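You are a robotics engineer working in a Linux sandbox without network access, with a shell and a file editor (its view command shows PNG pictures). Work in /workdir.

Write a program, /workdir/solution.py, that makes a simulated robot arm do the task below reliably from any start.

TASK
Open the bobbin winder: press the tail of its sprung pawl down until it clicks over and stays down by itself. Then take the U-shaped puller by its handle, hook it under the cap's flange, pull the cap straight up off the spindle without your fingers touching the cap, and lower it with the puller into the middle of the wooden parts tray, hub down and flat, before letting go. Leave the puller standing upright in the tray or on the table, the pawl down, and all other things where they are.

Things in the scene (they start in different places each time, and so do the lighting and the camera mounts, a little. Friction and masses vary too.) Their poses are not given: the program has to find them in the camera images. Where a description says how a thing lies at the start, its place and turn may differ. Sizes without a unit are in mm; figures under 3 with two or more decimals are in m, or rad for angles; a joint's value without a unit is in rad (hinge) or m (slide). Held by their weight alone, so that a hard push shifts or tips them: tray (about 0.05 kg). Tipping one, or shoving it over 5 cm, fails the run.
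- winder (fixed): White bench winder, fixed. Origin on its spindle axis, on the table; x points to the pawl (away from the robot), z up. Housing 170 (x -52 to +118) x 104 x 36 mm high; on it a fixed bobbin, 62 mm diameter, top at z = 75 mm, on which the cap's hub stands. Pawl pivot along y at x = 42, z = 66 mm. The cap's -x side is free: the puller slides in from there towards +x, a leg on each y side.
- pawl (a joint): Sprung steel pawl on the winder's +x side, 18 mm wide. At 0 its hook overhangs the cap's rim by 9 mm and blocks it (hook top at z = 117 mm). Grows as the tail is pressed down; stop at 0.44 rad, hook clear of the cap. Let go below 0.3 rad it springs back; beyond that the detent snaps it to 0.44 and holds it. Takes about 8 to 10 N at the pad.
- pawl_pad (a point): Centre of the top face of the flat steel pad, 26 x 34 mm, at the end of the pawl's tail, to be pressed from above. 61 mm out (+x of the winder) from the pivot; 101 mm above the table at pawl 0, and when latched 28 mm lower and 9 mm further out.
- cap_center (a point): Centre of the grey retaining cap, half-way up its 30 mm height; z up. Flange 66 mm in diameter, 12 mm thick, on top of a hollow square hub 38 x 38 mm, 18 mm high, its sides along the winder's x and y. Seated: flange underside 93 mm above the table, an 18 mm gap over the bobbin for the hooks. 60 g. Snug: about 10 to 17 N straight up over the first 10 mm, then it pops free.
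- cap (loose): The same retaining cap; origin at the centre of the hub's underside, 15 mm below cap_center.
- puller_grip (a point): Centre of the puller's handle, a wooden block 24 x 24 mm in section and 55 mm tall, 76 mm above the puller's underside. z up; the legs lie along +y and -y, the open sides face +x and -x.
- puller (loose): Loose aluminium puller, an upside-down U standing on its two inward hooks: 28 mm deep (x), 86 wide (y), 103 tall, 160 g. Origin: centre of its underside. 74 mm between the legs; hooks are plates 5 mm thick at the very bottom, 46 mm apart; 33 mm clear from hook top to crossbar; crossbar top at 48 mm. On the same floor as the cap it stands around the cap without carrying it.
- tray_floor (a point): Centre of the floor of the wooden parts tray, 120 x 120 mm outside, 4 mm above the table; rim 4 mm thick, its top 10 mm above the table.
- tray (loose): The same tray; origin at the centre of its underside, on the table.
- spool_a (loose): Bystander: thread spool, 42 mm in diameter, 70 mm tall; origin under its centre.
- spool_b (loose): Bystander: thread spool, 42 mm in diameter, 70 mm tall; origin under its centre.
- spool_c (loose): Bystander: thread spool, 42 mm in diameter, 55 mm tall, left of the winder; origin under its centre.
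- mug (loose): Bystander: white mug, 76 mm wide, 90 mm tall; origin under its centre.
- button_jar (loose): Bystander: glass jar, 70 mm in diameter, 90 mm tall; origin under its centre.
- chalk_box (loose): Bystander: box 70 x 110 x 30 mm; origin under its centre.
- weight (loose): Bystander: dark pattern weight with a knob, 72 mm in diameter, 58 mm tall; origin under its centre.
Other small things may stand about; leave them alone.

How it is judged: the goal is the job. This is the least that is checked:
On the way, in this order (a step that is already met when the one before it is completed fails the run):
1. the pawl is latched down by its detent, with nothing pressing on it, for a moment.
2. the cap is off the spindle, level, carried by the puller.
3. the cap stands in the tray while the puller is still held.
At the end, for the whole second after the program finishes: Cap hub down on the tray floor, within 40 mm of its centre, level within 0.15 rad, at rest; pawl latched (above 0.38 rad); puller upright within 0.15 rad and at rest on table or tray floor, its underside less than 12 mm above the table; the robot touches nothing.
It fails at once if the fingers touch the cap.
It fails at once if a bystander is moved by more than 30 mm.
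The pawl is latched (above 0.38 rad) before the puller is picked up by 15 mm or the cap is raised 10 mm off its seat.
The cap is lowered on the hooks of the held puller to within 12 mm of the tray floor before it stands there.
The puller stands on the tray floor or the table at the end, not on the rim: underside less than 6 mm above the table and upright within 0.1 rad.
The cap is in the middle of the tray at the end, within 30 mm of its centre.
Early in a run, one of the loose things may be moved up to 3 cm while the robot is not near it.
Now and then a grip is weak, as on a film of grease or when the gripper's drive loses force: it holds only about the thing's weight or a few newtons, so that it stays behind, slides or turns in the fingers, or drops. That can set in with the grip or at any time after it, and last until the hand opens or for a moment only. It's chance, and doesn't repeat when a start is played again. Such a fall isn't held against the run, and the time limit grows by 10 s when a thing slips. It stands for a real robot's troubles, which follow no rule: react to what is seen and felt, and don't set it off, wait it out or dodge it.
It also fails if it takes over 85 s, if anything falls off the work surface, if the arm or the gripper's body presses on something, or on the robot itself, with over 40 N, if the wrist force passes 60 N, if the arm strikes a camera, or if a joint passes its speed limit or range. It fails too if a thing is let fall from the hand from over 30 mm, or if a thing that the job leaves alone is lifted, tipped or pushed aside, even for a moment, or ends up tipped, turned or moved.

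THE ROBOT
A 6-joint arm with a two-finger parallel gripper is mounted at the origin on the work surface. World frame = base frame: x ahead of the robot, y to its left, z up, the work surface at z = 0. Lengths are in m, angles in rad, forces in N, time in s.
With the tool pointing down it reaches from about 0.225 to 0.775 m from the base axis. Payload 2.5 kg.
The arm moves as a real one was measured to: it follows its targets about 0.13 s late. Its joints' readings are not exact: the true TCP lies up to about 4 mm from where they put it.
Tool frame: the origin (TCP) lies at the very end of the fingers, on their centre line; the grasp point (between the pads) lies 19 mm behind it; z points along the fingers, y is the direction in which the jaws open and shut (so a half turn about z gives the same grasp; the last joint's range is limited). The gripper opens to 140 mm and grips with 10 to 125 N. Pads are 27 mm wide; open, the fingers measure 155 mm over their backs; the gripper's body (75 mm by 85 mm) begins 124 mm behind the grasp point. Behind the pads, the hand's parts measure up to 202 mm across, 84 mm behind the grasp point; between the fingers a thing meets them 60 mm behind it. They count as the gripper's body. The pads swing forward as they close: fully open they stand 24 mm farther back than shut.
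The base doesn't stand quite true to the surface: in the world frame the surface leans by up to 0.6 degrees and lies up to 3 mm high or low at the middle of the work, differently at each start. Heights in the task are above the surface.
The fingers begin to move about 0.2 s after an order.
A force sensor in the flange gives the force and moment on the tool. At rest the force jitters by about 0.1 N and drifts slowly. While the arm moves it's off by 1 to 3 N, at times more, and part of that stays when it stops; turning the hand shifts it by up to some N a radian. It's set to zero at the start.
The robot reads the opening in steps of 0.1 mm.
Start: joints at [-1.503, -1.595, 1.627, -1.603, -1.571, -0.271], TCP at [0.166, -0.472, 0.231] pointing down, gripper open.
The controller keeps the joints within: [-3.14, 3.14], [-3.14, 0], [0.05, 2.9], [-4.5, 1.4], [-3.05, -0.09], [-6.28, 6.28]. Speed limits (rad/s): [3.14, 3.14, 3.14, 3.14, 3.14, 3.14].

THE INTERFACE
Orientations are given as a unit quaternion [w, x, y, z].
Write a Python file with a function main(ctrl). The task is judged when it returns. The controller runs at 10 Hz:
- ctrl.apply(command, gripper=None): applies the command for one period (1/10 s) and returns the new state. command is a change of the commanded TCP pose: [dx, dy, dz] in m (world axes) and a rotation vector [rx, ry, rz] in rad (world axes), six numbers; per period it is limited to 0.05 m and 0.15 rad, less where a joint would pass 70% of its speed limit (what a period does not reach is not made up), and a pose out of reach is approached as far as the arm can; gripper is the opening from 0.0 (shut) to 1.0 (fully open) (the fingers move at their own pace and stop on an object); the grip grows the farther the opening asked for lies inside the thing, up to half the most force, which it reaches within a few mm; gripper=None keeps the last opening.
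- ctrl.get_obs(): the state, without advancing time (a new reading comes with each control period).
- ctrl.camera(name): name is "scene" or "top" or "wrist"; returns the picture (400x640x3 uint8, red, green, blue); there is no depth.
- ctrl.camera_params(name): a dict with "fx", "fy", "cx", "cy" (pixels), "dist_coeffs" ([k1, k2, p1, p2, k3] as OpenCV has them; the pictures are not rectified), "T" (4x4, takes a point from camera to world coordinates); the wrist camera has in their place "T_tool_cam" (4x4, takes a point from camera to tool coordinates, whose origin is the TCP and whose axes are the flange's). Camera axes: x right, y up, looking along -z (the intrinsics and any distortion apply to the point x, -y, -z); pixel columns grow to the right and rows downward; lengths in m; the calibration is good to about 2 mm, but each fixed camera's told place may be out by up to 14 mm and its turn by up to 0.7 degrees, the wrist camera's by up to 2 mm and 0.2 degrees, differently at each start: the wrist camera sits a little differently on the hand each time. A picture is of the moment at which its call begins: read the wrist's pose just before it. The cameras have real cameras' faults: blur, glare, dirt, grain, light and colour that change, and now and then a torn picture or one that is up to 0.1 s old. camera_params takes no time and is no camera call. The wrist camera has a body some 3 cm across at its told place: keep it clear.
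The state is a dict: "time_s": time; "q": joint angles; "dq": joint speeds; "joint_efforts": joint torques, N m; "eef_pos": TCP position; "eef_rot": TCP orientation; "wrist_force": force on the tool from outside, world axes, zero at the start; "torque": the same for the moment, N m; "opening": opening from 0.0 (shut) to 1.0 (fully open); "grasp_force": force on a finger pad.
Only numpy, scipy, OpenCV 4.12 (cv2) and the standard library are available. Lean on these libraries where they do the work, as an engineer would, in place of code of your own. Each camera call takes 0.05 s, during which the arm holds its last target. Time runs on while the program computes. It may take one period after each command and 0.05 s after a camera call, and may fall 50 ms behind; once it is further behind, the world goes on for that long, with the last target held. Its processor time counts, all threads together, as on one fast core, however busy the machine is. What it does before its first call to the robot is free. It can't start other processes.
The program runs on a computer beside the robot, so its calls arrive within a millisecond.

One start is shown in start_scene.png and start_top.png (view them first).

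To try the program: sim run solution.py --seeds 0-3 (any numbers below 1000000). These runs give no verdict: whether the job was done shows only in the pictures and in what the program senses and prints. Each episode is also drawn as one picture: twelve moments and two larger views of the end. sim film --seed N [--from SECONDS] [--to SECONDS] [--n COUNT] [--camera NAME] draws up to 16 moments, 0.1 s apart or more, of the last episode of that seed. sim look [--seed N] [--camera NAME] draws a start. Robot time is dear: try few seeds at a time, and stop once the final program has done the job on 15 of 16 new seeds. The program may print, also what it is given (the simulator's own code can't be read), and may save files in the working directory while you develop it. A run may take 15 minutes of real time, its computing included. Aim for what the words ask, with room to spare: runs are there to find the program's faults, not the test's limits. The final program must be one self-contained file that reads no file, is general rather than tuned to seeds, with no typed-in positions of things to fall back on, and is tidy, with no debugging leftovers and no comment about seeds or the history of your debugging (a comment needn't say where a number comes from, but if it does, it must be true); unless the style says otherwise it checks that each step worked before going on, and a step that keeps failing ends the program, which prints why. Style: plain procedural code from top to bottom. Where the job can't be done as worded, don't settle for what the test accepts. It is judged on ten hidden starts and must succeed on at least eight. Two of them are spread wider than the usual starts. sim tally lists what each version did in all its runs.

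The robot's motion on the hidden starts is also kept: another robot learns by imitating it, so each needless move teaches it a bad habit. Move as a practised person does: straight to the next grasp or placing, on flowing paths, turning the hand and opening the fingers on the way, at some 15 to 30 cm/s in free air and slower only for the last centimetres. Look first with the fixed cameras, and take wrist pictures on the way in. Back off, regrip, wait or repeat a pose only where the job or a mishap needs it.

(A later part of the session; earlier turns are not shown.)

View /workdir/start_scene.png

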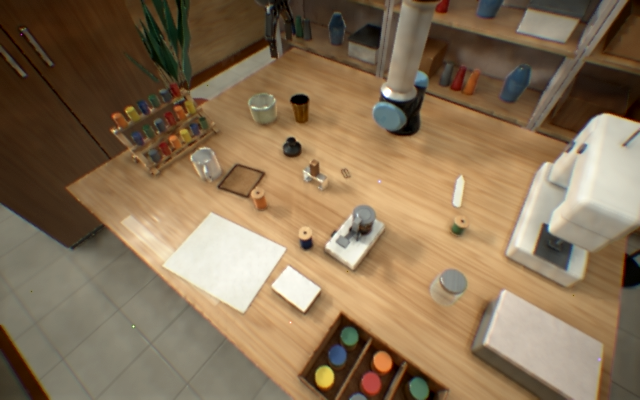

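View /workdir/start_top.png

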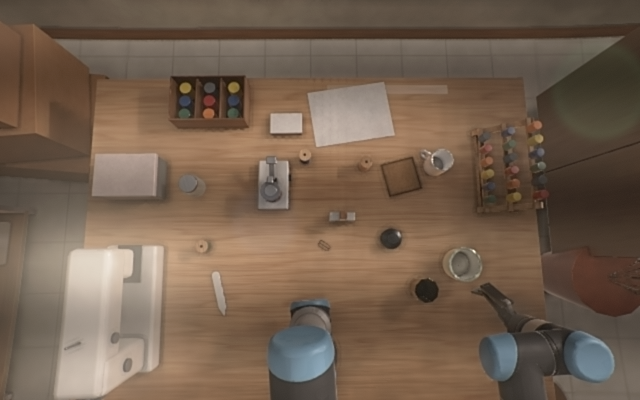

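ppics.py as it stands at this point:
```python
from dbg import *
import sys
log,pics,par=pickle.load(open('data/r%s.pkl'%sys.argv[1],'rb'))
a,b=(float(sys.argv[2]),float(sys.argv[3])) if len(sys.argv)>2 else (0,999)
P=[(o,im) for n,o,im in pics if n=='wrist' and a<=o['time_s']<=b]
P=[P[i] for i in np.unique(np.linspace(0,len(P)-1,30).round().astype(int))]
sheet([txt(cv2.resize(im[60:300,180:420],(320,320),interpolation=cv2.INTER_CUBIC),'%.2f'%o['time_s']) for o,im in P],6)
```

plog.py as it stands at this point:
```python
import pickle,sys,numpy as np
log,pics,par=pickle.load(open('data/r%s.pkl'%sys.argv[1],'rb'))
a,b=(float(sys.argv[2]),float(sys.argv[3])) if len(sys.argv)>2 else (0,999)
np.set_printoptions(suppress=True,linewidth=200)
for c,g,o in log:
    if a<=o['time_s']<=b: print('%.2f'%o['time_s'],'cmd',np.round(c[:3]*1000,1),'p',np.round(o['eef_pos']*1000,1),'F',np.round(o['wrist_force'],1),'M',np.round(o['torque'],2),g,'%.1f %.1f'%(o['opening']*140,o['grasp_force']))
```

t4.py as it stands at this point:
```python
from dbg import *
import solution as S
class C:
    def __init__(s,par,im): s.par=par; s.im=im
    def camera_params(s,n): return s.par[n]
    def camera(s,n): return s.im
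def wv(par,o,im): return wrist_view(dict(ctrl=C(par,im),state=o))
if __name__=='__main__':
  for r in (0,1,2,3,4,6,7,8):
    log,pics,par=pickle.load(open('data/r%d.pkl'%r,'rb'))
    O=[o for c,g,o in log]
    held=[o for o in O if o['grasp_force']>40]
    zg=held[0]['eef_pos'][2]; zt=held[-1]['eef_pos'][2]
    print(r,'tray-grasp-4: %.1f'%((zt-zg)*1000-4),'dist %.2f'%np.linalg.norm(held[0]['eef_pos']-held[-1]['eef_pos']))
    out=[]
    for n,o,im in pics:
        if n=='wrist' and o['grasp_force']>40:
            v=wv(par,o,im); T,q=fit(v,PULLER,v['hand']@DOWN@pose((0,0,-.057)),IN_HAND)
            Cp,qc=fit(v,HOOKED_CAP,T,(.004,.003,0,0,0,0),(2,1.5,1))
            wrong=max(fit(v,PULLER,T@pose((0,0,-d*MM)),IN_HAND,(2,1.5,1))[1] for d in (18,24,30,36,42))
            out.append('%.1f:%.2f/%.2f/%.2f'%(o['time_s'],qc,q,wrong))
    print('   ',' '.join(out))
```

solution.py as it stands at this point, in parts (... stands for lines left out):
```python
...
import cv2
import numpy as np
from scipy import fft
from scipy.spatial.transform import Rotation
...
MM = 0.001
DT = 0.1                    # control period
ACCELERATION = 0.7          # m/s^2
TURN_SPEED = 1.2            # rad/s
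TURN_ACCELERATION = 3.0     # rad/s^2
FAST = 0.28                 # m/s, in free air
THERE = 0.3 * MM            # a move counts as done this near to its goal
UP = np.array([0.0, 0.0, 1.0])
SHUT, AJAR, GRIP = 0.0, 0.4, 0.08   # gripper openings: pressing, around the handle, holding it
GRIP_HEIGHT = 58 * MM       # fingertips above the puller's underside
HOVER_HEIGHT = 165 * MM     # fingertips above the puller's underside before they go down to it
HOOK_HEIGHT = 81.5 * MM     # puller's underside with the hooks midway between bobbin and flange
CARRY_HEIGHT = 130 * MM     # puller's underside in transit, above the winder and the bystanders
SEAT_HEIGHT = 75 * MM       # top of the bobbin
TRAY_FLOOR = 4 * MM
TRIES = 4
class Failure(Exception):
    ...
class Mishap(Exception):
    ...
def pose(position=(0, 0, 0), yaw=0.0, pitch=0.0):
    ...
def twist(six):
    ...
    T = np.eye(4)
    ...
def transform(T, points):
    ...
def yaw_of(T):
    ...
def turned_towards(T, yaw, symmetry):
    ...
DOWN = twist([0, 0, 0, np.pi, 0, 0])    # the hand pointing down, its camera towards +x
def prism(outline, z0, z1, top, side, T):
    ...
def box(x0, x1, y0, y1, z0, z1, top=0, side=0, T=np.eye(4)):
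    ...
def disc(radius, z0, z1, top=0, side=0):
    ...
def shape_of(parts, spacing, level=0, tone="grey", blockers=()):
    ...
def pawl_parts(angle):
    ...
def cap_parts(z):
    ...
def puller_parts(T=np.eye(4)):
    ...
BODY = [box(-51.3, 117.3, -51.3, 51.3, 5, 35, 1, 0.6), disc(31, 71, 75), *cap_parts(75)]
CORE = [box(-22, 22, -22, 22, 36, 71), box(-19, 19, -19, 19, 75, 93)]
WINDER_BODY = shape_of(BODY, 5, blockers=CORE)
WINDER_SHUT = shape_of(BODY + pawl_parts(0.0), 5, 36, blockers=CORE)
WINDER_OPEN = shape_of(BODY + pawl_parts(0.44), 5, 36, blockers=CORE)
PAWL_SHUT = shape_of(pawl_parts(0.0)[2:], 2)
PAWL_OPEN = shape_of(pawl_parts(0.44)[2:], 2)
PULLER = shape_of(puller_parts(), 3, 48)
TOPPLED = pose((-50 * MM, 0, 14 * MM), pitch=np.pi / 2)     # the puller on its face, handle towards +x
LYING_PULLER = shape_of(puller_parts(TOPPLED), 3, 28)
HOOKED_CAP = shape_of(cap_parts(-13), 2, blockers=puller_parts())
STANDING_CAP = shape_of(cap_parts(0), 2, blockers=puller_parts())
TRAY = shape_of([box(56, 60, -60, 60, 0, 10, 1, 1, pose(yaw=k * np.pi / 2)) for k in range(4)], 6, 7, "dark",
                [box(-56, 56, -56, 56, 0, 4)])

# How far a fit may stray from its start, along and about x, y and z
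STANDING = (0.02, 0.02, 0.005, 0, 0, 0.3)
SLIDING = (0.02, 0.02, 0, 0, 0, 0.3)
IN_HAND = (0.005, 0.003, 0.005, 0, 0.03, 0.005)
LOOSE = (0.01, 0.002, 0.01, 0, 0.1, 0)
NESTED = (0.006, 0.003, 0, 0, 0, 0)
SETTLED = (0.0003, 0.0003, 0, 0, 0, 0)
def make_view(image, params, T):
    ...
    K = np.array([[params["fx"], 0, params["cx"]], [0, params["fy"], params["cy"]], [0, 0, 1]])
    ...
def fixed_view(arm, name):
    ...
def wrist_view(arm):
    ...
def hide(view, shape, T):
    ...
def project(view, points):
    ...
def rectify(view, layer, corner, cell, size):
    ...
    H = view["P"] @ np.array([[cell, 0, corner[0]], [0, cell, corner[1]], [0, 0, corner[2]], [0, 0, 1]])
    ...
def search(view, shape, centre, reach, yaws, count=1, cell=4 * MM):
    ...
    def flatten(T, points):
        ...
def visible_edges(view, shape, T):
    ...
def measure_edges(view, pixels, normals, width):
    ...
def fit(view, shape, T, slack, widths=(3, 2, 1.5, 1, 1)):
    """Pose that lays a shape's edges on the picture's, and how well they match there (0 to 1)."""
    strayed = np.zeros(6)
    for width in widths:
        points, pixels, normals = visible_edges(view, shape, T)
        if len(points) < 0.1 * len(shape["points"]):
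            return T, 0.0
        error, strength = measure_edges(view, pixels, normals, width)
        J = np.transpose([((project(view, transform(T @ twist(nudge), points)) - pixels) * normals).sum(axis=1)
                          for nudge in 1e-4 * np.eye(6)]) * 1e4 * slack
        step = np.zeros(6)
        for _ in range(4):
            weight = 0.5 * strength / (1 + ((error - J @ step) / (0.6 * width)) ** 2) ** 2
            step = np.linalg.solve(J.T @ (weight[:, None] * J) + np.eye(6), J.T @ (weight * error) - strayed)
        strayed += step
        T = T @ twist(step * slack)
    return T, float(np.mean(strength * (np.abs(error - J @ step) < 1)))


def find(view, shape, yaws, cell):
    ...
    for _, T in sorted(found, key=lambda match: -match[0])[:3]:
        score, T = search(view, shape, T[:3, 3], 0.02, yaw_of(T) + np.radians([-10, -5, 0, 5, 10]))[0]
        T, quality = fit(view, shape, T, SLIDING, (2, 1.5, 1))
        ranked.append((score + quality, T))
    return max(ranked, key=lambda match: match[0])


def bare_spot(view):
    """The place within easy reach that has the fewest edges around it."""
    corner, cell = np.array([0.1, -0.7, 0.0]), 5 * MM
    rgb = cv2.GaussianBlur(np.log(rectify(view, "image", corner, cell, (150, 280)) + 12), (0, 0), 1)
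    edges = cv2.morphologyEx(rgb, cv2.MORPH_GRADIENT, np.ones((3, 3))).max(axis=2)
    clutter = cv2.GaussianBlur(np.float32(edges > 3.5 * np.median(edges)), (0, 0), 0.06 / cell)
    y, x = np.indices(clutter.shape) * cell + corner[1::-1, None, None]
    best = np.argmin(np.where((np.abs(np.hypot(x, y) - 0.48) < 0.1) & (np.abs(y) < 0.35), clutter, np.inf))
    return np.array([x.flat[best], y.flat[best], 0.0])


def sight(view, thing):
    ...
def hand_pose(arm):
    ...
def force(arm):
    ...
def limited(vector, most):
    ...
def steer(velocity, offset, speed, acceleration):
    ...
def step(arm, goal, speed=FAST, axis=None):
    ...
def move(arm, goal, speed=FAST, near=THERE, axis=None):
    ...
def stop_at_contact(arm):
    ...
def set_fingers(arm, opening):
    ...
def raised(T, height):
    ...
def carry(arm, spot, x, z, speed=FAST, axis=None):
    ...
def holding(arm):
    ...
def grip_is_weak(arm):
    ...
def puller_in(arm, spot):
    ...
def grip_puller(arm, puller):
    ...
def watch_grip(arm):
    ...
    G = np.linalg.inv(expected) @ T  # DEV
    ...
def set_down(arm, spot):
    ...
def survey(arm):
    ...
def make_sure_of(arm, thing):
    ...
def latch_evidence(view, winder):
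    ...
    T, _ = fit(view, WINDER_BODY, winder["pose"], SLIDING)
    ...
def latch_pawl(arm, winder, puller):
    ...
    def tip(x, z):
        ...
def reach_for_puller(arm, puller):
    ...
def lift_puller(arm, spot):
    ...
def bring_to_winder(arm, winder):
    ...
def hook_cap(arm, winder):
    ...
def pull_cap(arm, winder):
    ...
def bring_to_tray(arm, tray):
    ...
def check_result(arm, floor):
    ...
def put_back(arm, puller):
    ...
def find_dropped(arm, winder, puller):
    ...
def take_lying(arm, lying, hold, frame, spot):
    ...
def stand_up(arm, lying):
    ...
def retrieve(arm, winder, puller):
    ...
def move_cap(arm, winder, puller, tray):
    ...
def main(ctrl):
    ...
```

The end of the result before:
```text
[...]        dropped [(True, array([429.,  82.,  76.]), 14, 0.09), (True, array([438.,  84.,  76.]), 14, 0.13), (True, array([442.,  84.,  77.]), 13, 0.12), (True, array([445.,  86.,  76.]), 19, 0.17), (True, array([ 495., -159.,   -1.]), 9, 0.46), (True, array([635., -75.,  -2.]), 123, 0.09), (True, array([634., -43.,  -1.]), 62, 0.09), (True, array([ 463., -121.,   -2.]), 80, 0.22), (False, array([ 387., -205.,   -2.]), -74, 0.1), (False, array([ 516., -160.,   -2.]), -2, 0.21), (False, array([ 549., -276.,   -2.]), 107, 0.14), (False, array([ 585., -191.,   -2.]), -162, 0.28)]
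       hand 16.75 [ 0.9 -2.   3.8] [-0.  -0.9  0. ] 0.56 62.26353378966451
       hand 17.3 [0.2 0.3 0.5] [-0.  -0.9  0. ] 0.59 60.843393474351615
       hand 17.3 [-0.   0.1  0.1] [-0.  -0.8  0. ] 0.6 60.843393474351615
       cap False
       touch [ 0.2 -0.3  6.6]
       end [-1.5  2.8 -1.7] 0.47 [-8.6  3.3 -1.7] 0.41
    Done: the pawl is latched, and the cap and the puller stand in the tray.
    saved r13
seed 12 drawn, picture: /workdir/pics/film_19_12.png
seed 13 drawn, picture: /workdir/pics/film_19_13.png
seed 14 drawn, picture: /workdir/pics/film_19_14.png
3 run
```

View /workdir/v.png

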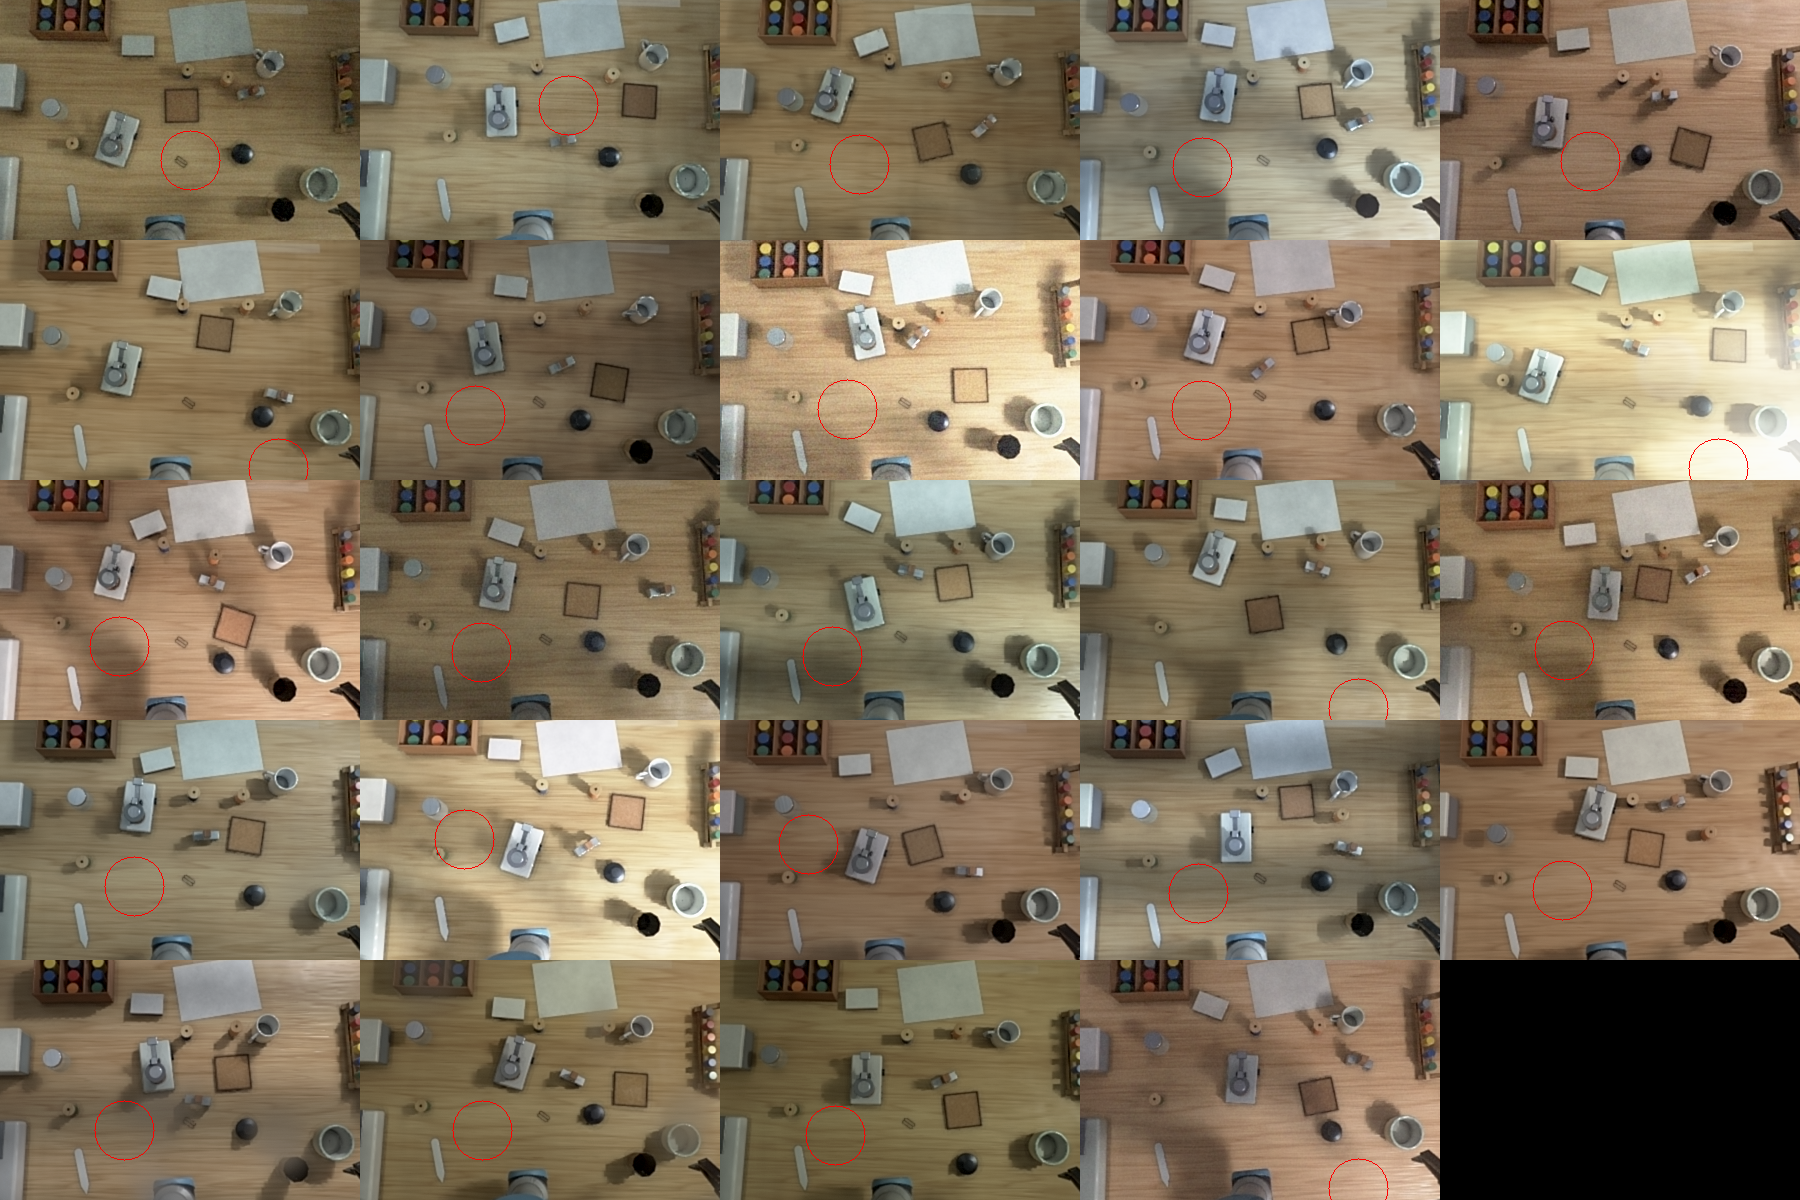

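```bash
cd /workdir; python3 ppics.py 14 16 30; cp v.png a.png; python3 ppics.py 13 13 30; python3 -c "
import cv2,numpy as np
ims=[cv2.imread('a.png'),cv2.imread('v.png'),cv2.resize(np.hstack([cv2.imread('pics/film_19_%d.png'%s)[775:1025,150:450] for s in (12,13,14)]),(1920,533))]
cv2.imwrite('v.png',np.vstack(ims))"; python3 plog.py 15 8.2 9.4; python3 plog.py 15 12.5 13.8; python3 plog.py 14 21.5 23
```

View /workdir/v.png

```text
8.28 cmd [0. 0. 0.] p [ 585.6 -126.    53.2] F [ 0.2 -1.1  2.4] M [ 0.08 -0.05 -0.02] 0.08 23.0 61.1
8.43 cmd [0. 0. 7.] p [ 585.2 -125.8   53.8] F [-0.2 -0.6 -0.8] M [ 0.14  0.01 -0.03] 0.08 23.8 9.3
8.53 cmd [0. 0. 0.] p [ 585.4 -125.9   57.8] F [ 0.1 -0.1 -0.6] M [ 0.04  0.02 -0.01] 0.08 23.9 5.7
8.62 cmd [ 0.   0.  -1.7] p [ 585.5 -125.9   59.4] F [-0.8 -0.  -0.3] M [ 0.05 -0.04  0.02] 0.08 23.9 5.5
8.72 cmd [ 0.   0.  -1.2] p [ 585.5 -125.9   58.7] F [-0.4  0.1  0.4] M [ 0.03 -0.04  0.03] 0.08 23.9 5.6
8.82 cmd [ 0.   0.  -1.2] p [ 585.5 -125.9   57.5] F [-0.4 -0.4  0.8] M [ 0.03 -0.03 -0.  ] 0.08 23.9 5.8
8.93 cmd [ 0.   0.  -1.2] p [ 585.5 -125.9   56.3] F [-1.  -0.3  0.7] M [ 0.03 -0.05  0.03] 0.08 23.9 6.1
9.03 cmd [ 0.   0.  -1.2] p [ 585.5 -125.9   55.1] F [-0.2 -0.4  1.4] M [ 0.06 -0.05  0.01] 0.08 23.9 5.8
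9.12 cmd [ 0.   0.  -1.2] p [ 585.5 -125.9   53.9] F [-0.1 -0.9  1.7] M [ 0.07 -0.04  0.01] 0.08 23.9 5.7
9.22 cmd [ 0.   0.  -1.2] p [ 585.5 -125.9   52.7] F [-0.2 -1.5  1.8] M [ 0.09 -0.01 -0.03] 0.08 23.9 5.7
9.32 cmd [ 0.   0.  -1.2] p [ 586.1 -126.1   52.2] F [-0.9 -0.1 15.4] M [ 0.34  0.03 -0.  ] 0.08 24.1 8.9
12.57 cmd [-7.9 26.8 -1.5] p [518.2 105.3 193.3] F [-0.5  1.3 -0.7] M [ 0.06 -0.03  0.  ] 0.08 22.8 60.9
12.72 cmd [-7.9 26.8 -1.5] p [508.5 137.6 191.6] F [-0.2 -2.  -1.8] M [-0.13 -0.03 -0.04] 0.08 22.8 60.9
12.82 cmd [-6.8 23.2 -1.3] p [502.  159.6 190.3] F [-2.  -0.7 -0.2] M [ 0.06 -0.05  0.01] 0.08 22.8 60.9
12.93 cmd [-5.3 17.8 -1. ] p [495.3 182.2 189. ] F [-0.  -0.1 -0.6] M [ 0.15  0.05 -0.03] 0.08 22.8 60.9
13.03 cmd [-0.8 12.4 -8. ] p [490.2 201.  187.2] F [-0.  -0.1  0. ] M [ 0.18  0.05 -0.01] 0.08 22.8 60.9
13.12 cmd [ -0.3   6.7 -15. ] p [487.9 214.7 180.5] F [-1.1  0.7 -0.9] M [0.2  0.01 0.  ] 0.08 22.8 60.9
13.22 cmd [ -0.    0.6 -14.7] p [487.  222.8 168.1] F [-0.1 -0.  -0.6] M [ 0.19 -0.01  0.02] 0.08 22.8 61.1
13.32 cmd [ 0.   0.  -9.1] p [486.5 225.8 154.5] F [ 0.7  0.3 -1.5] M [ 0.11 -0.02 -0.01] 0.08 23.7 14.8
13.43 cmd [ 6.8 -1.5 -2.9] p [487.2 226.2 144.5] F [-1.3 -0.3 -2.3] M [0.06 0.09 0.01] 0.08 22.5 65.7
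13.57 cmd [ 6.6 -2.5  1.1] p [492.9 225.1 138.9] F [-0.4 -1.  -1.6] M [0.11 0.02 0.  ] 0.08 22.5 65.7
13.72 cmd [ 6.8 -1.5  0.2] p [499.6 222.9 139. ] F [-1.9 -1.4 -0.9] M [0.05 0.01 0.03] 0.08 22.5 65.7
21.57 cmd [  0.    0.  -11.4] p [ 516.8 -199.9   98.1] F [ 2.  -2.7 -2. ] M [0.01 0.01 0.05] 0.08 22.8 61.6
21.68 cmd [ 0.   0.  -7.4] p [ 516.7 -199.8   85.1] F [ 2.1 -2.3 -2. ] M [0.02 0.04 0.04] 0.08 22.8 61.6
21.77 cmd [ 0.   0.  -4.8] p [ 516.6 -199.8   76.3] F [ 2.2 -2.2 -1.7] M [0.01 0.   0.04] 0.08 22.8 61.6
21.88 cmd [ 0.   0.  -3.1] p [ 516.6 -199.7   70.5] F [ 1.9 -1.3 -1.2] M [0.   0.02 0.01] 0.08 22.8 61.6
21.98 cmd [ 0.  0. -2.] p [ 516.7 -199.8   66.8] F [ 2.3 -1.6 -0.3] M [0.02 0.04 0.04] 0.08 22.8 61.6
22.07 cmd [ 0.   0.  -1.3] p [ 516.9 -200.    64.8] F [-2.2 -1.2 18.1] M [0.95 1.67 0.17] 0.08 22.8 63.4
22.18 cmd [ 0.1 -0.2  2.4] p [ 517.5 -200.3   64.7] F [-1.  -0.2 20.9] M [1.39 1.45 0.15] 0.08 22.8 63.6
22.27 cmd [0. 0. 0.] p [ 517.3 -200.1   65. ] F [ 2.4 -0.6  6.5] M [0.6  0.02 0.04] 0.4 22.8 62.5
22.38 cmd [0. 0. 0.] p [ 517.3 -200.1   65. ] F [ 3.3 -1.2  4.2] M [ 0.38 -0.31  0.01] 0.4 22.8 62.2
22.48 cmd [0. 0. 0.] p [ 516.9 -200.1   64.8] F [ 2.2 -1.5  1.3] M [0.01 0.04 0.03] 0.4 45.1 0.0
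22.57 cmd [0. 0. 0.] p [ 516.9 -200.1   64.8] F [ 2.1 -1.4  1.4] M [0.01 0.05 0.03] 0.4 56.0 0.0
22.68 cmd [0. 0. 0.] p [ 517.  -200.1   64.8] F [ 2.1 -1.6  1.3] M [0.01 0.04 0.04] 0.4 56.0 0.0
22.77 cmd [0. 0. 7.] p [ 516.8 -200.    65.6] F [ 2.6 -1.2  0.3] M [0.01 0.04 0.02] 0.4 56.0 0.0
22.88 cmd [ 0.  0. 14.] p [ 516.7 -199.9   71.2] F [ 2.5 -2.6 -0.7] M [-0.    0.01  0.05] 0.4 56.0 0.0
22.98 cmd [ 0.  0. 20.] p [ 516.8 -200.    83.3] F [ 1.9 -0.9 -0.7] M [0.   0.   0.04] 0.4 56.0 0.0
```

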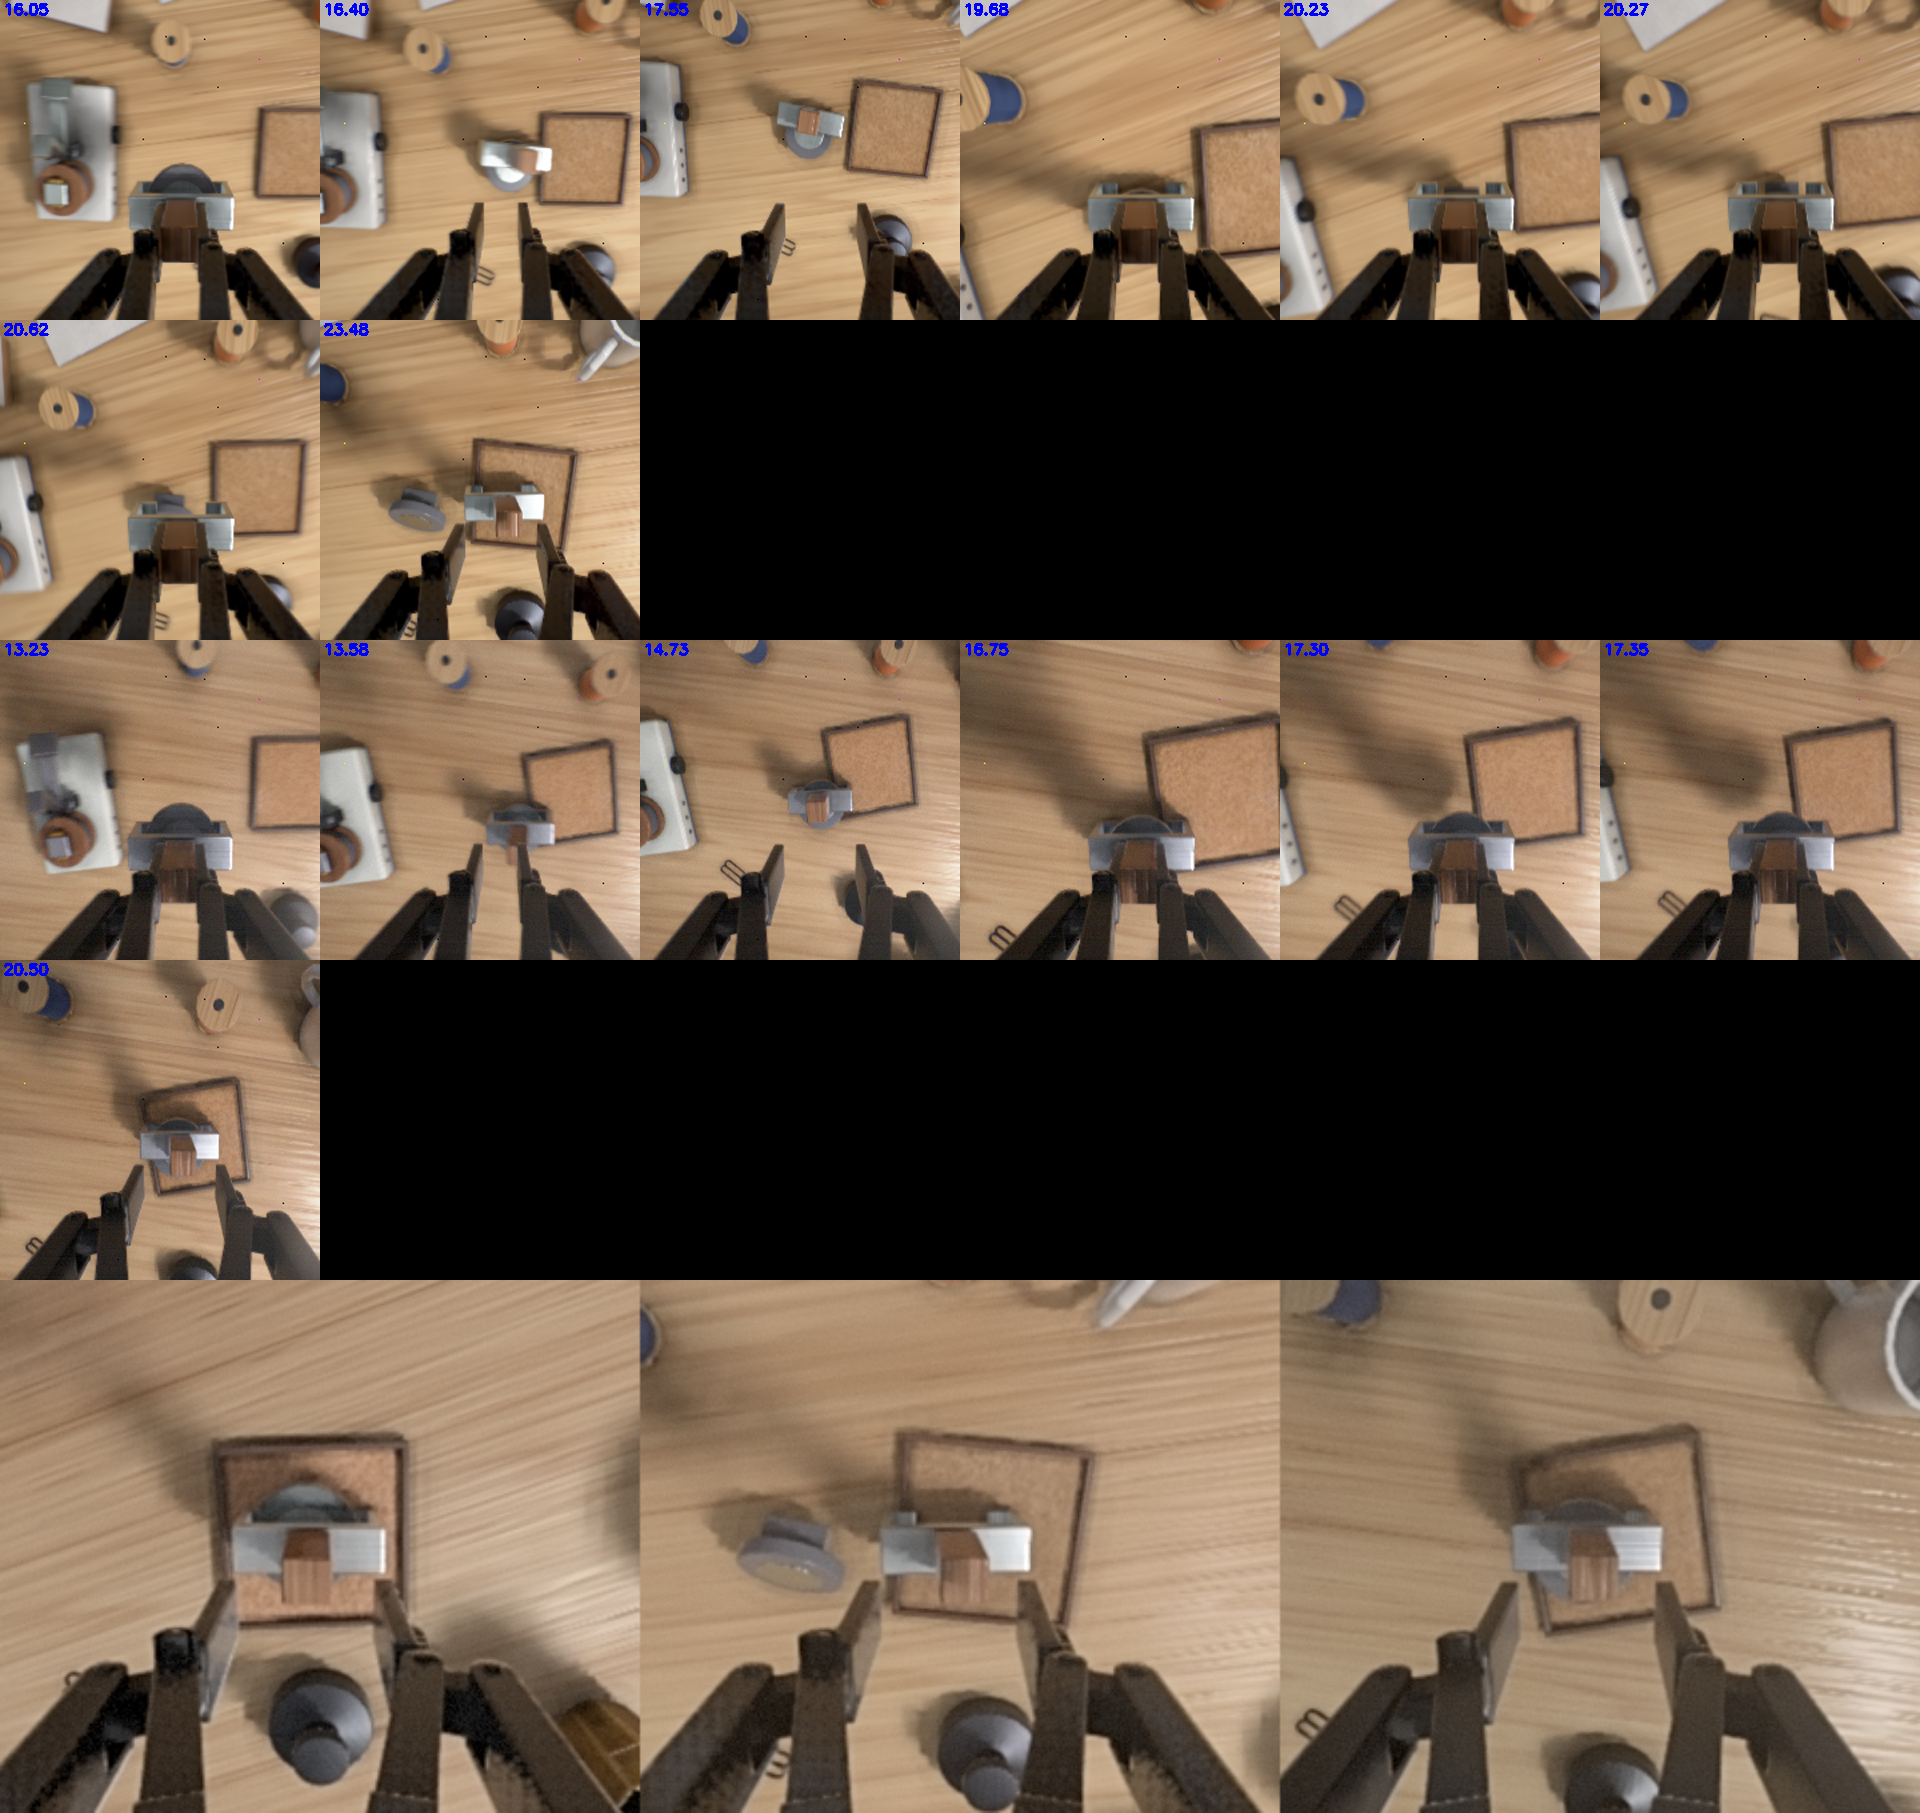

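```bash
cd /workdir; python3 - <<'E'
s=open('solution.py').read()
def rep(a,b):
    global s
    assert s.count(a)==1,a
    s=s.replace(a,b)
def between(a,b,new):
    global s
    i=s.index(a); j=s.index(b,i); s=s[:i]+new+s[j:]
rep('''HOOKED_CAP = shape_of(cap_parts(-13), 2, blockers=puller_parts())
STANDING_CAP = shape_of(cap_parts(0), 2, blockers=puller_parts())
''','''CAP = shape_of(cap_parts(0), 2)
CAP_FACE = shape_of([disc(25, 29, 30)], 2)      # a ring of points well inside the cap's outline
''')
rep('''        if len(points) < 0.1 * len(shape["points"]):''','''        if len(points) < 25:''')
rep('''def bare_spot(''','''def cap_contrast(view, T):
    """How much bluer than the wooden table the picture is where a cap at T would be seen."""
    def blueness(rgb):
        return np.median(np.log((rgb[..., 2] + 12) / (rgb[..., 0] + 12)))

    cols, rows = np.int32(visible_edges(view, CAP_FACE, T)[1]).T
    return blueness(view["image"][rows, cols]) - blueness(view["image"][:240:8, ::8]) if len(rows) else 0.0


def bare_spot(''')
open('solution.py','w').write(s)
E
cat > t6.py <<'E'
from t4 import *
for r in (0,1,2,3,4,6,7,8,11,12,13,14,15):
    log,pics,par=pickle.load(open('data/r%d.pkl'%r,'rb'))
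    out=[]
    for n,o,im in pics:
        if n=='wrist' and o['grasp_force']>40:
            v=wv(par,o,im); T,q=fit(v,PULLER,v['hand']@DOWN@pose((0,0,-.057)),IN_HAND)
            hide(v,PULLER,T)
            out.append('%.0f:%.2f'%(o['time_s'],cap_contrast(v,T@pose((0,0,-.013)))))
    n,o,im=pics[-1]; v=wv(par,o,im); T,q=fit(v,PULLER,v['hand']@DOWN@pose((0,0,-.057-(.088 if r<9 else .079))),STANDING)
    hide(v,PULLER,T); c=cap_contrast(v,T); hide(v,CAP,T)
    sc,Tt=search(v,TRAY,T[:3,3]-(0,0,.004),.055,yaw_of(T)+np.radians(np.arange(-24,25,8)))[0]; Tt,qt=fit(v,TRAY,Tt,SLIDING)
    print(r,' '.join(out),'END %.2f %.2f'%(q,c),'tray %.2f %.2f'%(sc,qt),fmt(np.linalg.inv(Tt)@T))
E
python3 t6.py
```

```text
0 8:0.00 9:0.13 10:0.13 10:0.05 10:0.09 11:0.07 11:0.21 12:0.05 12:-0.01 12:-0.01 12:0.11 15:0.41 15:0.38 16:0.08 16:0.07 16:0.05 17:-0.02 END 0.52 0.02 tray 0.73 0.52 [3.5 2.1 4. ] 0.4
1 9:-0.02 10:-0.08 10:-0.04 10:-0.02 11:-0.04 11:0.12 12:0.13 13:0.06 13:0.08 13:0.12 15:0.43 15:0.42 16:0.42 16:0.41 END 0.37 0.46 tray 0.67 0.41 [-2.2  1.   4. ] -0.8
2 10:0.10 10:0.11 11:0.11 11:0.11 12:0.10 12:0.10 13:0.08 13:0.06 13:0.06 15:0.52 16:0.50 16:0.50 16:0.51 17:0.53 17:0.55 17:0.54 18:0.55 18:0.55 18:0.55 END 0.56 0.59 tray 0.72 0.50 [1.5 0.1 4. ] 0.3
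3 9:-0.05 9:0.00 9:0.01 10:0.03 11:0.01 11:0.02 11:0.01 13:0.50 14:0.51 14:0.52 14:0.51 15:0.51 15:0.51 16:0.52 END 0.53 0.52 tray 0.66 0.43 [1.2 2.2 4. ] 0.5
4 10:-0.02 10:-0.03 10:-0.05 11:-0.04 11:-0.07 12:-0.04 12:-0.01 13:-0.09 13:-0.11 13:-0.08 15:0.51 16:0.52 16:0.52 17:0.52 17:0.53 17:0.54 END 0.57 0.55 tray 0.69 0.45 [ 5.6 -0.9  4. ] -0.5
6 9:-0.05 10:-0.02 10:0.00 11:0.02 11:0.01 12:-0.06 13:-0.06 13:-0.05 13:-0.05 15:0.47 15:0.46 16:0.46 16:0.48 17:0.48 17:0.48 END 0.50 0.50 tray 0.65 0.44 [5.2 2.4 4. ] 1.8
7 9:0.00 10:-0.03 10:0.00 11:-0.03 11:-0.03 12:-0.01 12:0.00 13:-0.01 13:-0.03 13:-0.00 15:0.52 16:0.51 16:0.52 16:0.52 17:0.52 END 0.45 0.51 tray 0.68 0.36 [2.6 2.2 4. ] 3.1
8 9:-0.07 9:-0.06 10:-0.02 10:-0.03 11:0.05 11:0.03 11:0.04 13:0.46 14:0.46 14:0.48 14:0.49 15:0.49 15:0.48 END 0.53 0.48 tray 0.70 0.47 [1.3 1.5 4. ] -0.1
11 10:-0.03 10:-0.01 11:-0.02 14:0.02 15:-0.01 15:0.02 16:0.00 16:-0.03 16:-0.04 18:0.50 19:0.50 19:0.50 19:0.50 20:0.51 20:0.51 END 0.57 0.52 tray 0.69 0.64 [1.2 2.2 4. ] -0.1
12 8:-0.02 9:-0.01 9:-0.02 13:-0.04 14:-0.01 14:-0.02 14:0.02 15:0.01 16:0.04 16:0.02 16:0.03 18:0.51 18:0.51 19:0.51 19:0.51 19:0.50 20:0.51 20:0.50 20:0.50 21:0.51 21:0.50 21:0.50 END 0.49 0.53 tray 0.64 0.51 [ 4.6 -5.8  4. ] 1.3
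13 7:-0.01 8:-0.09 8:-0.10 9:-0.06 9:0.00 10:0.05 10:0.03 10:0.02 12:0.46 12:0.47 13:0.47 13:0.46 13:0.49 17:0.04 17:0.19 17:0.20 END 0.49 0.19 tray 0.71 0.47 [ 2.7 17.5  4. ] -9.3
14 9:0.05 9:0.08 10:0.08 10:0.04 10:0.01 11:-0.06 11:0.03 12:0.02 13:0.01 13:0.02 13:0.01 15:0.52 15:0.52 15:0.51 16:0.52 16:0.53 20:-0.08 20:-0.07 20:-0.08 21:0.02 END 0.52 -0.09 tray 0.70 0.53 [-3.8 21.8  4. ] 6.8
15 8:-0.20 11:-0.24 11:-0.09 12:-0.03 12:-0.02 13:0.04 13:0.02 14:0.04 14:0.04 16:0.54 16:0.53 16:0.52 17:0.53 17:0.55 21:0.56 21:0.56 21:0.55 21:0.55 22:0.53 END 0.57 0.55 tray 0.62 0.39 [ 3.5 -0.1  4. ] -6.9
```

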